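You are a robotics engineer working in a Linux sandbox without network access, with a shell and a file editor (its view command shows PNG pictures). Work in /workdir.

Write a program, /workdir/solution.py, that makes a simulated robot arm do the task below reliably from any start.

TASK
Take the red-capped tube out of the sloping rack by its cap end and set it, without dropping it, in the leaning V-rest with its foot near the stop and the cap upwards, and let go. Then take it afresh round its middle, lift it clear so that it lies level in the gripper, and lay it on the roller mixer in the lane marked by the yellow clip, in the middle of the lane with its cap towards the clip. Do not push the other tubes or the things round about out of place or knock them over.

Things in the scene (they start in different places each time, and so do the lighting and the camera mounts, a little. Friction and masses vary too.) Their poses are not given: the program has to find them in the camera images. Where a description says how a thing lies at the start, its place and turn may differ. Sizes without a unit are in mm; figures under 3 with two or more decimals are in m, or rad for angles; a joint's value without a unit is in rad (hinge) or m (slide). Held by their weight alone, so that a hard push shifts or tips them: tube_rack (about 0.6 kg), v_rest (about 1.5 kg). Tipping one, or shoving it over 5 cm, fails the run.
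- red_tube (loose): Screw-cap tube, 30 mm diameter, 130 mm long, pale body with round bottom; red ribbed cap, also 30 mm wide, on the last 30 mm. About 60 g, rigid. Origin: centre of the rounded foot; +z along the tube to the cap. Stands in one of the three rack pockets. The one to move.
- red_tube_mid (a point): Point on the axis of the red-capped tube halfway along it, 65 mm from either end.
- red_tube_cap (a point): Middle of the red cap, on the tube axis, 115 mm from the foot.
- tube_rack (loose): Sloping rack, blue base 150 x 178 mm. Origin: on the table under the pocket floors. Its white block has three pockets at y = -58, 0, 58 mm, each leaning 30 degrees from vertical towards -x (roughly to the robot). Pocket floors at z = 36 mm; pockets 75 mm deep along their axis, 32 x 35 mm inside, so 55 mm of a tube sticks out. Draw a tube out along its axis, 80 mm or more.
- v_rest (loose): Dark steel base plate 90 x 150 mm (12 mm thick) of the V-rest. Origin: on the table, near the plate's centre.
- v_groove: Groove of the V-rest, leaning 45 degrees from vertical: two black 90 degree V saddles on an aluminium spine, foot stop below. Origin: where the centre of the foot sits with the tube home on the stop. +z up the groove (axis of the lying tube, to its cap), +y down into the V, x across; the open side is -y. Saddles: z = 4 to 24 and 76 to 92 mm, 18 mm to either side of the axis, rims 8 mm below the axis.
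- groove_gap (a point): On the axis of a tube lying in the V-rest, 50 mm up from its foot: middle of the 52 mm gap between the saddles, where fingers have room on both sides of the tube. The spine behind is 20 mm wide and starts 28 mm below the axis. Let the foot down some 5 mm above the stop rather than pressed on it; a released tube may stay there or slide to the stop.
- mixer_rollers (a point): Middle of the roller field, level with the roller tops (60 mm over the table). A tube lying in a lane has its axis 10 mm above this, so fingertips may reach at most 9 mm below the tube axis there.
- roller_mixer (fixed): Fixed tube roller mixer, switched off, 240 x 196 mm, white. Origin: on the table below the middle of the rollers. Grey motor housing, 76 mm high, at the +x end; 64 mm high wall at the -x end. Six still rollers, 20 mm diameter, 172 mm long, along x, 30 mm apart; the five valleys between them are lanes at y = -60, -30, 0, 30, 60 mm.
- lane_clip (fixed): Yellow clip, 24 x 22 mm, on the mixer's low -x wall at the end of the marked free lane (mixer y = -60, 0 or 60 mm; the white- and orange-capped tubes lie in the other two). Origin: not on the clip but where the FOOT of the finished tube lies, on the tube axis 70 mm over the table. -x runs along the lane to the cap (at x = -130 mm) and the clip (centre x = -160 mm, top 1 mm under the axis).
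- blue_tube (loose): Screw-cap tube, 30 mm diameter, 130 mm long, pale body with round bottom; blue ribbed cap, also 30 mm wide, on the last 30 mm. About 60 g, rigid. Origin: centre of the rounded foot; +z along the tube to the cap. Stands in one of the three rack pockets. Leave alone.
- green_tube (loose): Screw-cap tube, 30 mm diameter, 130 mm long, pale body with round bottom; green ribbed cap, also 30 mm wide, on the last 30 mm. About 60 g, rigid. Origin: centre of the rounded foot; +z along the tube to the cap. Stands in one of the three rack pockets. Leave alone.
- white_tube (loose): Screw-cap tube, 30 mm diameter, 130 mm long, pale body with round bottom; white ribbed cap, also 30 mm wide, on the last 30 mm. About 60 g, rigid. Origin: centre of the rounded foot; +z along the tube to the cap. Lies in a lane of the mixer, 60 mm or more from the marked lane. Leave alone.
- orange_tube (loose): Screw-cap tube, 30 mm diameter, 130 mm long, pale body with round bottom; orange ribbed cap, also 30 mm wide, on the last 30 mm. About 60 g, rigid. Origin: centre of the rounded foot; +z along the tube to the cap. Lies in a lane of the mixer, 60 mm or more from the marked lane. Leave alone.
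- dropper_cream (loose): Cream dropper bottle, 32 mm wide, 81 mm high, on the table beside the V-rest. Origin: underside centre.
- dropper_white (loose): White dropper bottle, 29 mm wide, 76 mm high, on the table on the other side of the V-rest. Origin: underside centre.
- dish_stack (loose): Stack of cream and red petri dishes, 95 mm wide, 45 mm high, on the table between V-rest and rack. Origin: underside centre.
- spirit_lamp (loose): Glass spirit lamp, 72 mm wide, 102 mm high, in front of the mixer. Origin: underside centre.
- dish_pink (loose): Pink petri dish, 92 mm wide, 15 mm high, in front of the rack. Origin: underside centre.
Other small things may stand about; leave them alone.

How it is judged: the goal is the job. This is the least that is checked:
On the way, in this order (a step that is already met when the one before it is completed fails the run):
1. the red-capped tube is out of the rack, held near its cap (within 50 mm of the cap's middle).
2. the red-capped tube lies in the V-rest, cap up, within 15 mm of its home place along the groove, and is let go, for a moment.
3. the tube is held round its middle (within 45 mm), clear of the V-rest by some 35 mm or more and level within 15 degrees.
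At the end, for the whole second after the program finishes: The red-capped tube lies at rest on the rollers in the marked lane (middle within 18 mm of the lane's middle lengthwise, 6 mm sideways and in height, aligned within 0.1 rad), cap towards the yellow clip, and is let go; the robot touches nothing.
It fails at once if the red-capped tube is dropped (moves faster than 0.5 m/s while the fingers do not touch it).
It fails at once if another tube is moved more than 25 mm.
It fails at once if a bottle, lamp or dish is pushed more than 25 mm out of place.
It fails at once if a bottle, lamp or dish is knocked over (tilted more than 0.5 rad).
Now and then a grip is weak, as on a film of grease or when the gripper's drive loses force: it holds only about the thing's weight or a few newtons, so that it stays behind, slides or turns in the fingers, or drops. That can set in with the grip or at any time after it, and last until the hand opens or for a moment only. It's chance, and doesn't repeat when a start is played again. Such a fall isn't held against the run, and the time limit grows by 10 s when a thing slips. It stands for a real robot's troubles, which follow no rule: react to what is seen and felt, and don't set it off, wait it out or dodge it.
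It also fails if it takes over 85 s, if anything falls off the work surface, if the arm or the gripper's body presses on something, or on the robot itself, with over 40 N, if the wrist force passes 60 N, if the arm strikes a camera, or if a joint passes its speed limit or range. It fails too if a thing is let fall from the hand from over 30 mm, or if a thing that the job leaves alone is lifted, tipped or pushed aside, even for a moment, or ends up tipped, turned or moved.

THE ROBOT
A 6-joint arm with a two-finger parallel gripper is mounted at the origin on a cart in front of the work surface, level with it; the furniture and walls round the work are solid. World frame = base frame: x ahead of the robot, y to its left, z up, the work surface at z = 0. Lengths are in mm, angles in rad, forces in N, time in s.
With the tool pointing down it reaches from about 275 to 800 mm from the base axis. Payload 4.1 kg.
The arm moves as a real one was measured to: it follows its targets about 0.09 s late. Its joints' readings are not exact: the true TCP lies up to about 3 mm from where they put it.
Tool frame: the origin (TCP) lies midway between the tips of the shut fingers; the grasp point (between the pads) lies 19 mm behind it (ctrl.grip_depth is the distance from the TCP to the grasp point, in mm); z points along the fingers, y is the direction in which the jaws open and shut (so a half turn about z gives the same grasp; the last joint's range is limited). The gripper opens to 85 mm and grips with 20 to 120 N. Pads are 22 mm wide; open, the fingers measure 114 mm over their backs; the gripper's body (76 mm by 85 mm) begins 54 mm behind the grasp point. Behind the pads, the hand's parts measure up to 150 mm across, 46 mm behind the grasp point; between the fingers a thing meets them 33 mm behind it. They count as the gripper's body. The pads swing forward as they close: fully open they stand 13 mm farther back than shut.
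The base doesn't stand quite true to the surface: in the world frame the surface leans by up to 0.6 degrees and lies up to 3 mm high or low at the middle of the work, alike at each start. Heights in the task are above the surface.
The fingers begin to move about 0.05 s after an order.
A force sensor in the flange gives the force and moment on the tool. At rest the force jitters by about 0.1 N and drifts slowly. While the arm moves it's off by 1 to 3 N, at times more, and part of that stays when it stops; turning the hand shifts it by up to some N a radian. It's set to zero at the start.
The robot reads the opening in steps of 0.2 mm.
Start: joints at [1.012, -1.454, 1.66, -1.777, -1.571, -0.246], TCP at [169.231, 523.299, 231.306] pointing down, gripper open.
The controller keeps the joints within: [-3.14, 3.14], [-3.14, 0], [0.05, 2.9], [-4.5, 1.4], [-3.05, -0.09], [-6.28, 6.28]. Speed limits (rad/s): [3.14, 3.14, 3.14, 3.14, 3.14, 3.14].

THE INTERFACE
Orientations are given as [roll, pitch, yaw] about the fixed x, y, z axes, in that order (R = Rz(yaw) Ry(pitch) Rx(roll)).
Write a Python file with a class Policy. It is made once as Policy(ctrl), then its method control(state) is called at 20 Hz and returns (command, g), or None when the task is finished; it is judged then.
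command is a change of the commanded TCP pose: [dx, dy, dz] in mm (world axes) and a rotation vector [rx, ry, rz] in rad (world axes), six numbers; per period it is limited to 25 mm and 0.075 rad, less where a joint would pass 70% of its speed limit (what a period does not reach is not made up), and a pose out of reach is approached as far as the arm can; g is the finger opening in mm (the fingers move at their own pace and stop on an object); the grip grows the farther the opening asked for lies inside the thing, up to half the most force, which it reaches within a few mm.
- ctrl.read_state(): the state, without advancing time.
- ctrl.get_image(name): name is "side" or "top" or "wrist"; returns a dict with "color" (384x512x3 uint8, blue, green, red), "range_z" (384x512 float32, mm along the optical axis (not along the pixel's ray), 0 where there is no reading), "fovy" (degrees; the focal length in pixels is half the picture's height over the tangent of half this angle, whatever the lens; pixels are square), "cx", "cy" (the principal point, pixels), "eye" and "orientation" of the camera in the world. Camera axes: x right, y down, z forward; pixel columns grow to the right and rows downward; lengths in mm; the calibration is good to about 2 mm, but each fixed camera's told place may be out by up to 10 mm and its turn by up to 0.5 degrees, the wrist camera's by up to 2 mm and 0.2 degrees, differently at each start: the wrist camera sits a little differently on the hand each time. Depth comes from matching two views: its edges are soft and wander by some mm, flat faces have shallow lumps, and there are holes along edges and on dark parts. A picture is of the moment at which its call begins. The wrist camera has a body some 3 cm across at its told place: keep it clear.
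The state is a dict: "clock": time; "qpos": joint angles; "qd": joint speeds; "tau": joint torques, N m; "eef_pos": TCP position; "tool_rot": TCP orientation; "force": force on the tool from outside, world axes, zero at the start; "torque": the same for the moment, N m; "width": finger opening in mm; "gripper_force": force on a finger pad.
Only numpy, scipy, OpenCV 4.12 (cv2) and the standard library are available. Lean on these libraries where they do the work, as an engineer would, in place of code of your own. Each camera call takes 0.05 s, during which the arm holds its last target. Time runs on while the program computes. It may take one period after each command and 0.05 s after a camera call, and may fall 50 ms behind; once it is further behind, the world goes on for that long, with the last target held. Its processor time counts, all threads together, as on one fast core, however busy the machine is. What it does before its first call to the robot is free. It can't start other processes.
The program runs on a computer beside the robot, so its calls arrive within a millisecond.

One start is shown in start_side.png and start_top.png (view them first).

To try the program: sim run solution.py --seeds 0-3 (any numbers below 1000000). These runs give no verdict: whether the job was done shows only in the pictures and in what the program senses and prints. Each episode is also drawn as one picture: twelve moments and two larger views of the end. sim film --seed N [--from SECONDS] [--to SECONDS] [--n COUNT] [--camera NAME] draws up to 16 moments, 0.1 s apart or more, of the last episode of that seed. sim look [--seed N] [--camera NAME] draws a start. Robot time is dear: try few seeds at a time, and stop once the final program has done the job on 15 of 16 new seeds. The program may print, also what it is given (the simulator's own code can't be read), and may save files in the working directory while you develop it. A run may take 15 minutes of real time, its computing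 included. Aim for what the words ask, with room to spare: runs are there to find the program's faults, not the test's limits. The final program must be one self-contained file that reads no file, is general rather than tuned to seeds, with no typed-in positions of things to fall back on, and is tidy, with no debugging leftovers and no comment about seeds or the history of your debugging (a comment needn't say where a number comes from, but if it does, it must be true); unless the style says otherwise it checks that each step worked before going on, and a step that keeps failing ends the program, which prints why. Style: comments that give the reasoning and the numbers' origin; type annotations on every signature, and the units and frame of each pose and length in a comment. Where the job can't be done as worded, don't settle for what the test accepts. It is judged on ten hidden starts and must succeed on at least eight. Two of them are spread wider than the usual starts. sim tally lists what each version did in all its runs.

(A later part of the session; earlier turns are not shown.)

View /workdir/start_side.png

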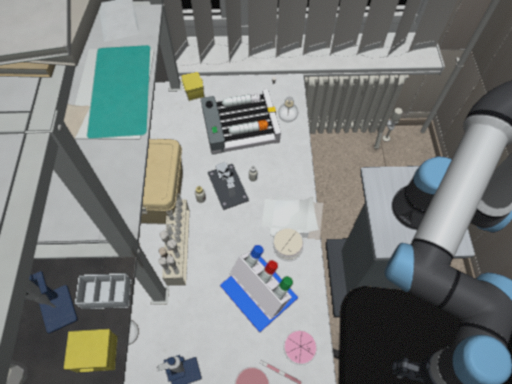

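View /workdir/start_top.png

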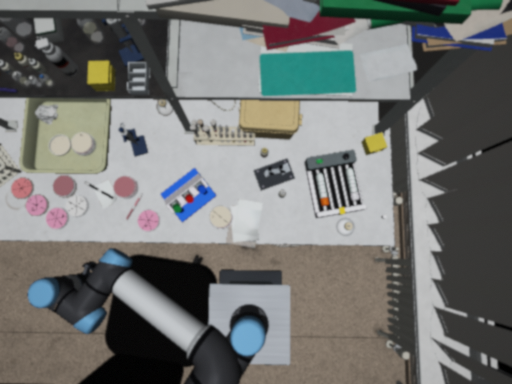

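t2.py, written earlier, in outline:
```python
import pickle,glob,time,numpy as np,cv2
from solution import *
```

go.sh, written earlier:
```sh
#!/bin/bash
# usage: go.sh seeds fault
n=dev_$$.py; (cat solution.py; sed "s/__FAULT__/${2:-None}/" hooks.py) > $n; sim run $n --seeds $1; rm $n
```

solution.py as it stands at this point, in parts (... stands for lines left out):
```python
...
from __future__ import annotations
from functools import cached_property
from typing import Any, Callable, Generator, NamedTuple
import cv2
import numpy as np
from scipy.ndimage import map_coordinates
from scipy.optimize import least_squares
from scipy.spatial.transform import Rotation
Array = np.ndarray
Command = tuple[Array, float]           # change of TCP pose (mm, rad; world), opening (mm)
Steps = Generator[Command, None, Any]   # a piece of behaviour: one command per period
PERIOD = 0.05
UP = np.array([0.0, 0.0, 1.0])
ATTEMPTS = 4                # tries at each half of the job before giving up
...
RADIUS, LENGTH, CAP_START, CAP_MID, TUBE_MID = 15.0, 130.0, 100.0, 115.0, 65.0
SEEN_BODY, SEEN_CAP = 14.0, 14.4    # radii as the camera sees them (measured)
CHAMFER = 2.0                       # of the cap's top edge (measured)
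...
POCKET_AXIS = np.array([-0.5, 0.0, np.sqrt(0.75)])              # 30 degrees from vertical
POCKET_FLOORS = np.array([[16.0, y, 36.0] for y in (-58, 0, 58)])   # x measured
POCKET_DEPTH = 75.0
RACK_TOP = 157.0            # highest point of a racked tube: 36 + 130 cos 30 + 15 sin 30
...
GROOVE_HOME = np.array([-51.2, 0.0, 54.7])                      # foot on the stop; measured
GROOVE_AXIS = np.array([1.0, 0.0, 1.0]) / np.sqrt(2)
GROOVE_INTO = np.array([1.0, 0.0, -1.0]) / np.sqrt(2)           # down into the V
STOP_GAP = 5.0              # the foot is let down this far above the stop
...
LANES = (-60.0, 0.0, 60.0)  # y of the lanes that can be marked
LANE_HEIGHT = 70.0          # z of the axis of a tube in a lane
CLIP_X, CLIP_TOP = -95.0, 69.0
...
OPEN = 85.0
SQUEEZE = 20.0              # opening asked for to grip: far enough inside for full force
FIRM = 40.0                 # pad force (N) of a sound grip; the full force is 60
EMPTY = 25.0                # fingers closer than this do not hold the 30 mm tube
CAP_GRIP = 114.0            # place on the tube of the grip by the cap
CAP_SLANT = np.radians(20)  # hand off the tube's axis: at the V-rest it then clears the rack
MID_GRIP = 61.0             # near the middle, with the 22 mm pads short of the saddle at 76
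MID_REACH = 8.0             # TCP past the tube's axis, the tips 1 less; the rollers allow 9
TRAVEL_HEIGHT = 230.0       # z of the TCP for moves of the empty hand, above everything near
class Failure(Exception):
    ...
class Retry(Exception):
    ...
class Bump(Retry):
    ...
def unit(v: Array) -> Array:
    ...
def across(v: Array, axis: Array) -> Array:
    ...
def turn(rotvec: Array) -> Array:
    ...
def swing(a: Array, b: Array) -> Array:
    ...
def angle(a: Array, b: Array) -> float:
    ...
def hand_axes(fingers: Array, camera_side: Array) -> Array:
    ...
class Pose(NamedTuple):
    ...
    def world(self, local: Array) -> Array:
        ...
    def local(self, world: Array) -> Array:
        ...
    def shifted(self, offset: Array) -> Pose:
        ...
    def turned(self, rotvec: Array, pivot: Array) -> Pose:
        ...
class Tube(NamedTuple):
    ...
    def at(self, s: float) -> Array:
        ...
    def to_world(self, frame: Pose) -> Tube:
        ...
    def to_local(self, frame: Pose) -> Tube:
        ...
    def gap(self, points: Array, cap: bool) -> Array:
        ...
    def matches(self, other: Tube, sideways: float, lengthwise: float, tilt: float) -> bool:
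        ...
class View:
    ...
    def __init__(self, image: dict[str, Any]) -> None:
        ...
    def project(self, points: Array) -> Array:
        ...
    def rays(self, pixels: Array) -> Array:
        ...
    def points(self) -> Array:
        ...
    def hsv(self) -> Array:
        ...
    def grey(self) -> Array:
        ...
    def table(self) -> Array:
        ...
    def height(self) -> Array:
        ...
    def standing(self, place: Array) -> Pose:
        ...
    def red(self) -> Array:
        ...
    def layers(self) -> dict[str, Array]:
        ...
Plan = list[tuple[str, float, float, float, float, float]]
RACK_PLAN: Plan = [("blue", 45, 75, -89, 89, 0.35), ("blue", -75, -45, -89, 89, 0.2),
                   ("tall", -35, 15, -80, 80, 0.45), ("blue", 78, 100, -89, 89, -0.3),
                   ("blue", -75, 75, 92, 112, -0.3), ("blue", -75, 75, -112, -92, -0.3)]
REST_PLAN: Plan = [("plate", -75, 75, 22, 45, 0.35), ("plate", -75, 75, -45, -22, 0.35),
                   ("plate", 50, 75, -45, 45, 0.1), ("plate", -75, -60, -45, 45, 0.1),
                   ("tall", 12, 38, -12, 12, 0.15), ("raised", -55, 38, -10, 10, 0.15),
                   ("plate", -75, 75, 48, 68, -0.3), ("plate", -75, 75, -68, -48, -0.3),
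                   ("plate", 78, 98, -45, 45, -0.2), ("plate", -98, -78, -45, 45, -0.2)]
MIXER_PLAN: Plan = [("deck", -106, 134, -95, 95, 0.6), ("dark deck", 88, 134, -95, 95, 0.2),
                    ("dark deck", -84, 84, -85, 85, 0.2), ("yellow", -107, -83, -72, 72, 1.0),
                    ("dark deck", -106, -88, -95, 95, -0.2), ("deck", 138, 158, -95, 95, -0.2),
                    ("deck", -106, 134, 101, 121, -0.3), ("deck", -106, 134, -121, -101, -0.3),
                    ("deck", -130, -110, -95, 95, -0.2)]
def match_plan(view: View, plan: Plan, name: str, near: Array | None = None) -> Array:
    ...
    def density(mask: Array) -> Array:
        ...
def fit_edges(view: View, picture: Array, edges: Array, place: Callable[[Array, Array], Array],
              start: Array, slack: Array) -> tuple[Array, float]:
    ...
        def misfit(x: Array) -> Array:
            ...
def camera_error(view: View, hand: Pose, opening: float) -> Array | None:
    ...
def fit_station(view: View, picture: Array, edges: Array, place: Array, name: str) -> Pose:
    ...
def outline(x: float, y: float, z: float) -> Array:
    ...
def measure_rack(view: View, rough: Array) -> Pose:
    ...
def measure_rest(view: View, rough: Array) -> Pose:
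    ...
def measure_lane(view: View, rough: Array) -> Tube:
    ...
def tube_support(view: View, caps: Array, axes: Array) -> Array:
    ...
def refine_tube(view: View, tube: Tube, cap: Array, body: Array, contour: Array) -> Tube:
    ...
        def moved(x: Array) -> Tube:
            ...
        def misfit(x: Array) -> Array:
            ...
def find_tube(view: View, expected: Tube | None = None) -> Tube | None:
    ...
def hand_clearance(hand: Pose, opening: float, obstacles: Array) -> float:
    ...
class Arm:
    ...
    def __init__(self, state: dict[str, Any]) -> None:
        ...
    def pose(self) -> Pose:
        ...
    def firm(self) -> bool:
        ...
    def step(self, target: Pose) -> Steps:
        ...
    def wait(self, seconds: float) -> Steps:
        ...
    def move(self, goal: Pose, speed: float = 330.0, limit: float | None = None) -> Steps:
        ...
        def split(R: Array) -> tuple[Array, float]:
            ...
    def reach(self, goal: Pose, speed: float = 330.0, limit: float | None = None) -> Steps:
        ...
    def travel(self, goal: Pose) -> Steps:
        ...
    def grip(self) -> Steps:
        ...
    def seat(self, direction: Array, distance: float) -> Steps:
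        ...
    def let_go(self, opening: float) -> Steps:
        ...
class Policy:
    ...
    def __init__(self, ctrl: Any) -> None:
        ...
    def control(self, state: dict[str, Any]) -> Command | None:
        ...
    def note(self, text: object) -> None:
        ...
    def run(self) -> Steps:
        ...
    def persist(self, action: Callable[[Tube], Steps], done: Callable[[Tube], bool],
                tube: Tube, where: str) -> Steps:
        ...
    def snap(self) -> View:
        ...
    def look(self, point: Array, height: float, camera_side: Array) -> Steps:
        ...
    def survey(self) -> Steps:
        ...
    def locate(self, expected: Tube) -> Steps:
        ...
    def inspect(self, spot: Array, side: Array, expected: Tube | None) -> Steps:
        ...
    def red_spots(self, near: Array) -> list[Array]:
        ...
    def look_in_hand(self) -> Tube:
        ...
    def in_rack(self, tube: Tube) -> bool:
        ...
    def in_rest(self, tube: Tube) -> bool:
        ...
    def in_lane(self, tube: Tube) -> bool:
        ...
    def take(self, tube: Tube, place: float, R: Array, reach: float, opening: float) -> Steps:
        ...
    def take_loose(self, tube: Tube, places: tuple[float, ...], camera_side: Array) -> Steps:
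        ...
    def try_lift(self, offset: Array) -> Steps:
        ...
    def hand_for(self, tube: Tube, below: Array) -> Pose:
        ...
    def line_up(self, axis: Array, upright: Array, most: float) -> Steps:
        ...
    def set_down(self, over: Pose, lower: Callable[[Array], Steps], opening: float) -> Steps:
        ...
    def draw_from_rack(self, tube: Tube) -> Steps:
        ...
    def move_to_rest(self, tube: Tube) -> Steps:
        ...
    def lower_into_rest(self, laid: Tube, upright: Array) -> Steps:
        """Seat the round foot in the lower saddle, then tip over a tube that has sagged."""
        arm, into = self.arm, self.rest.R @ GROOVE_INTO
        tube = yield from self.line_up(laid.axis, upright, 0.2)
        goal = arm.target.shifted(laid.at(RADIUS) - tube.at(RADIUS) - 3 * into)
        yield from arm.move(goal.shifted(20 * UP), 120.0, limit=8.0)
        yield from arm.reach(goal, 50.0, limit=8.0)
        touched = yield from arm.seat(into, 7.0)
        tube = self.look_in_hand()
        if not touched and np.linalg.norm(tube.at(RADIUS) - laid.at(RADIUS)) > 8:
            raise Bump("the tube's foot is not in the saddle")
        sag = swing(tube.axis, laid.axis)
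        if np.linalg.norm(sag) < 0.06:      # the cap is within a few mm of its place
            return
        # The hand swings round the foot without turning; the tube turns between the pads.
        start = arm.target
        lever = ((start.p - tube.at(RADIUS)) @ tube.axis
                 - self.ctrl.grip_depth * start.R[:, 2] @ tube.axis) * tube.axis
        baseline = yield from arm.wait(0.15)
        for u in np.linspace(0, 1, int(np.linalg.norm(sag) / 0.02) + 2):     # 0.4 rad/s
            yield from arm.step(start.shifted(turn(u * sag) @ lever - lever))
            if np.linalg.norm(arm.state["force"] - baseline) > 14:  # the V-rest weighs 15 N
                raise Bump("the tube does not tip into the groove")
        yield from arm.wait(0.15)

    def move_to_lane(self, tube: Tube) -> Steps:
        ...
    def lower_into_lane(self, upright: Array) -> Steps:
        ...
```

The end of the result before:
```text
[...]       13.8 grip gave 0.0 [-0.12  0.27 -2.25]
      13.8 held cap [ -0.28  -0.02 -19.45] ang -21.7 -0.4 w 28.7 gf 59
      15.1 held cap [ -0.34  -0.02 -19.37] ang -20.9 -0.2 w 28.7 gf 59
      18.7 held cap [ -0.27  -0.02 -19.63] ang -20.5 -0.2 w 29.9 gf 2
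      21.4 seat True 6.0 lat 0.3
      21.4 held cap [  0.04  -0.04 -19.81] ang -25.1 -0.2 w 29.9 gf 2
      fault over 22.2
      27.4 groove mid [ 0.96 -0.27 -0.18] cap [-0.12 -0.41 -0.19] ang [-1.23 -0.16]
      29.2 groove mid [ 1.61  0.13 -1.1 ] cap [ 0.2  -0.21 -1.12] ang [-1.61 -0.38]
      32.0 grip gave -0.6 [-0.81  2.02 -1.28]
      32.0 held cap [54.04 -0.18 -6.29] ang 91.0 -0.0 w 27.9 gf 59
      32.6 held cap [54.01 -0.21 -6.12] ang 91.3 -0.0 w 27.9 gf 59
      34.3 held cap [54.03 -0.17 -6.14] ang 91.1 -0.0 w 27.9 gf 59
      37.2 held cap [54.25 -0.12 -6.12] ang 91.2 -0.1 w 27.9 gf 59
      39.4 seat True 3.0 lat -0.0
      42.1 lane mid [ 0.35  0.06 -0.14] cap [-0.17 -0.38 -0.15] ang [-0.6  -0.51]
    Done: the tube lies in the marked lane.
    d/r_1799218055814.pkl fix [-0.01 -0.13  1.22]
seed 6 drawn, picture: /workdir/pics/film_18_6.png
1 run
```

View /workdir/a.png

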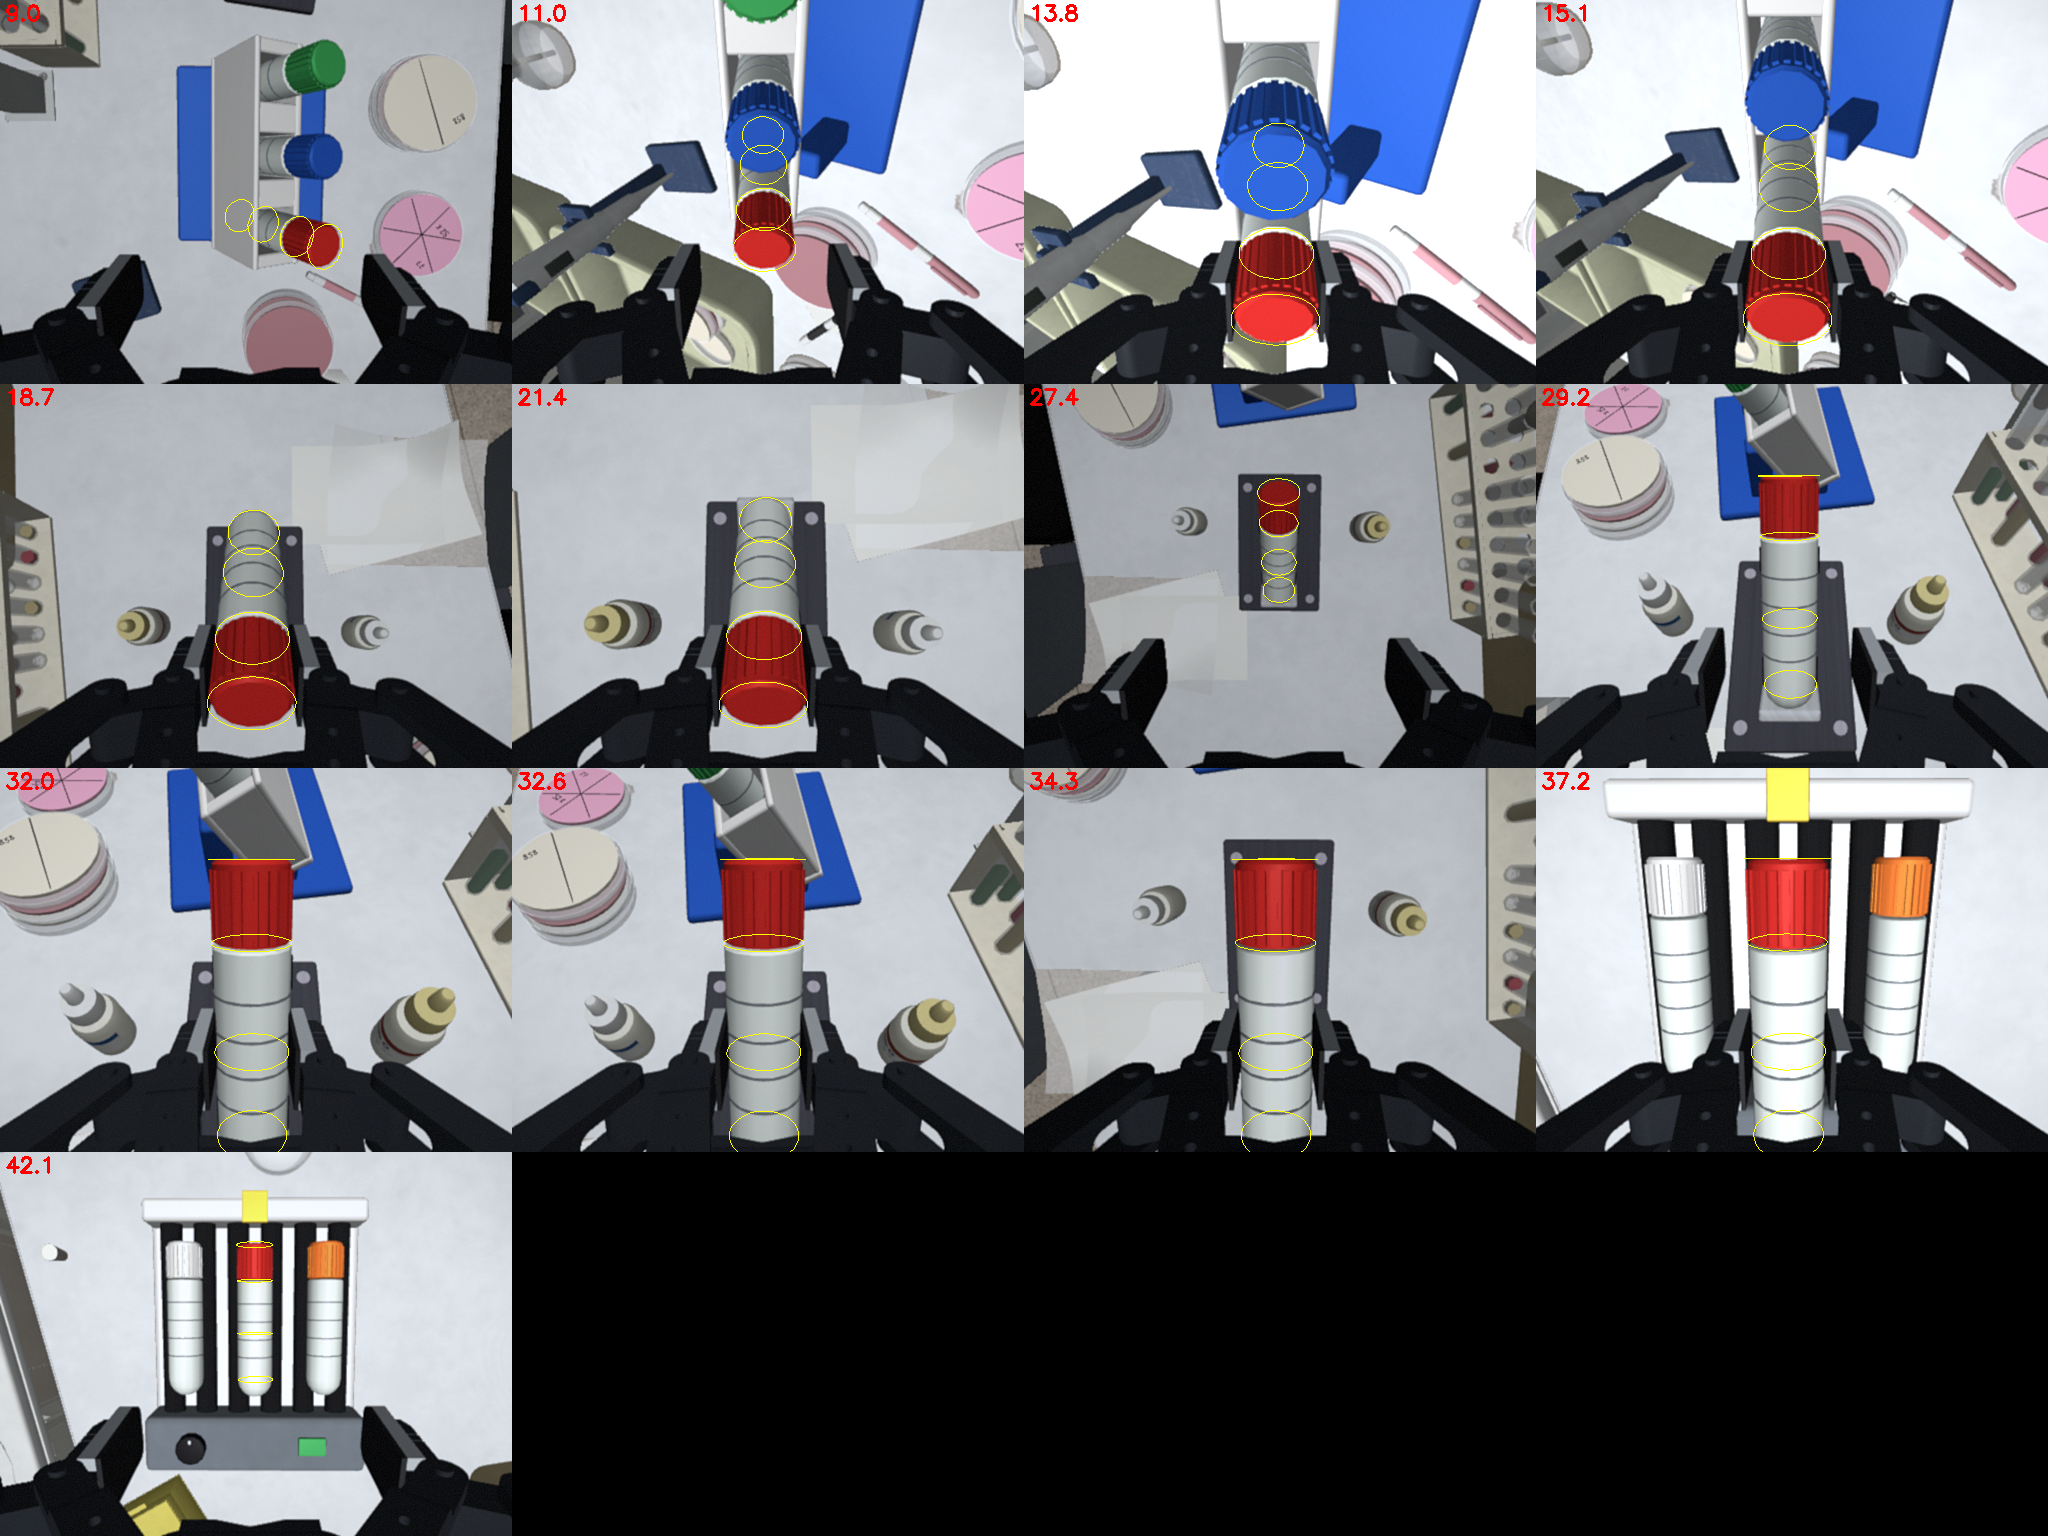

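```bash
cd /workdir; python3 - <<'E'
s=open('solution.py').read()
a=s.index('        sag = swing(tube.axis, laid.axis)\n'); b=s.index('        baseline = yield from arm.wait(0.15)\n        for u')
s=s[:a]+'''        start = arm.target
        pads = start.world([0.0, 0.0, -self.ctrl.grip_depth])
        lever = tube.at((pads - tube.foot) @ tube.axis) - laid.at(RADIUS)   # foot to grip
        if -lever @ into < 3:               # it lies in the upper saddle as well
            return
        # The hand swings round the foot without turning; the tube turns between the pads.
        sag = swing(lever, laid.axis)
'''+s[b:]
open('solution.py','w').write(s)
E
cat > t4.py <<'E'
from t2 import *
for f in sorted(glob.glob('d/r_*')):
    L=pickle.load(open(f,'rb')); o=[]
    for t,im,tb,e in L['snaps'][:4]:
        v=View(im); h,s,val=v.hsv; m=((h<=5)|(h>=174))&(val>25)&(s>70)&v.valid; c=abs(Tube(*tb).gap(v.points,True))<2; far=Tube(*tb).gap(v.points,True)>80
        m=cv2.erode(m.astype('u1'),np.ones((5,5)))>0
        o.append((np.percentile(s[m&c],[2,50]).astype(int).tolist(),np.percentile(s[m&far],[50,98]).astype(int).tolist() if (m&far).sum()>200 else None))
    print(o)
E
python3 t4.py; ./go.sh 7 "(1,3.0,29.97,None)" & ./go.sh 8 "(1,3.1,33,0.4)" & wait
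```

```text
[([203, 215], None), ([199, 208], [81, 91]), ([197, 206], [80, 92]), ([198, 206], [79, 88])]
[([168, 190], None), ([145, 185], [88, 99]), ([159, 196], [88, 101]), ([160, 197], [88, 100])]
[([202, 214], None), ([200, 208], None), ([197, 205], None), ([199, 207], None)]
[([205, 217], None), ([191, 203], [84, 116]), ([197, 206], [82, 115]), ([198, 209], [84, 115])]
[([202, 210], [75, 78]), ([201, 205], None), ([198, 203], None), ([199, 205], None)]
[([200, 211], None), ([200, 206], None), ([196, 203], None), ([197, 206], None)]
seed 8: ran (22.0 s, 1.0 s of it while the program computed)
  peaks (forces smoothed over 0.04 s; joint_speed as a share of its limit): {'wrist_N': 2.17, 'joint_speed': 0.41}
  printed:
      7.9 pocket mid [-0.16 -0.    0.22] cap [-0.61  0.31  0.21] ang [-0.52  0.36]
      10.0 pocket mid [ 0.04 -1.3   0.59] cap [-0.86 -0.17  0.56] ang [-1.03  1.29]
      12.8 grip gave 0.0 [ 0.   -0.26 -2.37]
      12.8 held cap [ -0.19   0.01 -19.69] ang -21.5 -0.1 w 28.7 gf 59
      14.0 held cap [ -0.24  -0.02 -19.66] ang -21.0 -0.1 w 28.7 gf 59
      fault over 16.3
    16.5 s: the tube slipped out of the fingers
      18.6 tube None
      20.2 pocket mid [-117.03  -19.09  -14.89] cap [-75.72   2.79 -82.63] ang [47.33 25.08]
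      20.6 pocket mid [-117.13  -18.9   -14.79] cap [-75.41   1.98 -82.78] ang [47.81 23.92]
    20.6 s: the tube is not in the V-rest yet
    Stopped: the tube lies where the fingers have no room round it
    d/r_1799218123946.pkl fix [0.39 1.21 0.14]
seed 8 drawn, picture: /workdir/pics/film_19_8.png
1 run
seed 7: ran (63.45 s, 1.05 s of it while the program computed)
  peaks (forces smoothed over 0.04 s; joint_speed as a share of its limit): {'wrist_N': 5.48, 'joint_speed': 0.65}
  printed:
      8.2 pocket mid [ 0.3  -0.02  0.09] cap [-0.76 -0.19  0.08] ang [-1.21 -0.2 ]
      10.3 pocket mid [-0.55 -1.19  0.88] cap [-0.48  0.29  0.85] ang [0.08 1.7 ]
      13.1 grip gave 0.0 [-0.77 -0.11 -2.33]
      13.1 held cap [ -0.2   -0.09 -19.56] ang -21.6 0.0 w 28.7 gf 59
      14.3 held cap [ -0.16  -0.22 -19.65] ang -20.9 0.3 w 28.7 gf 59
      17.7 held cap [ 36.13   1.52 192.55] ang -60.4 1.9 w 29.9 gf 0
      18.5 held cap [ 31.91   2.15 201.37] ang -71.6 1.9 w 29.9 gf 0
      22.7 seat False 6.9 lat -0.2
      22.7 tube None
      fault over 23.0
      27.6 groove mid [  36.78    0.02 -148.28] cap [   4.64   -0.45 -159.98] ang [-36.84  -0.55]
      27.9 groove mid [  37.59    0.25 -149.33] cap [   5.74   -0.56 -160.8 ] ang [-36.5   -0.93]
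      29.1 groove mid [  36.59   -1.29 -148.57] cap [   4.66   -2.72 -160.12] ang [-36.58  -1.64]
      29.5 groove mid [  36.66   -1.12 -148.5 ] cap [   4.7    -2.79 -160.08] ang [-36.62  -1.91]
    29.5 s: the tube is not in the V-rest yet
      34.2 groove mid [  36.63   -0.96 -148.41] cap [   5.08   -2.14 -159.64] ang [-36.16  -1.35]
      37.0 grip gave 0.0 [-0.6   0.9  -2.22]
      37.0 held cap [-6.83 -0.09 -7.66] ang -89.5 -0.4 w 28.1 gf 61
      37.6 held cap [-6.76 -0.12 -7.64] ang -89.3 -0.4 w 28.1 gf 60
      40.7 held cap [-6.41 -0.12 -7.74] ang -89.3 -0.3 w 28.1 gf 60
      42.8 seat True 2.4 lat -0.2
      42.8 held cap [-6.44 -0.08 -7.52] ang -90.4 -0.4 w 28.1 gf 61
      48.3 groove mid [ 1.13 -0.25 -0.  ] cap [ 0.22 -0.38 -0.01] ang [-1.04 -0.14]
      50.1 groove mid [ 1.52 -0.33 -0.45] cap [ 0.72 -0.6  -0.46] ang [-0.92 -0.32]
      52.9 grip gave -0.2 [ 0.32 -0.58 -3.46]
      52.9 held cap [54.31 -0.32 -6.89] ang 91.0 -0.2 w 27.9 gf 59
      53.5 held cap [54.32 -0.29 -6.78] ang 91.0 -0.2 w 27.9 gf 59
      55.3 held cap [54.59 -0.14 -6.78] ang 90.9 0.1 w 27.9 gf 59
      57.4 held cap [54.73 -0.16 -6.84] ang 90.9 -0.3 w 27.9 gf 59
      59.4 seat True 1.5 lat -0.2
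      62.0 lane mid [ 0.47 -0.13  0.21] cap [-0.01 -0.76  0.2 ] ang [-0.55 -0.72]
    Done: the tube lies in the marked lane.
    d/r_1799218123955.pkl fix [-0.03  1.01  0.26]
seed 7 drawn, picture: /workdir/pics/film_20_7.png
1 run
```

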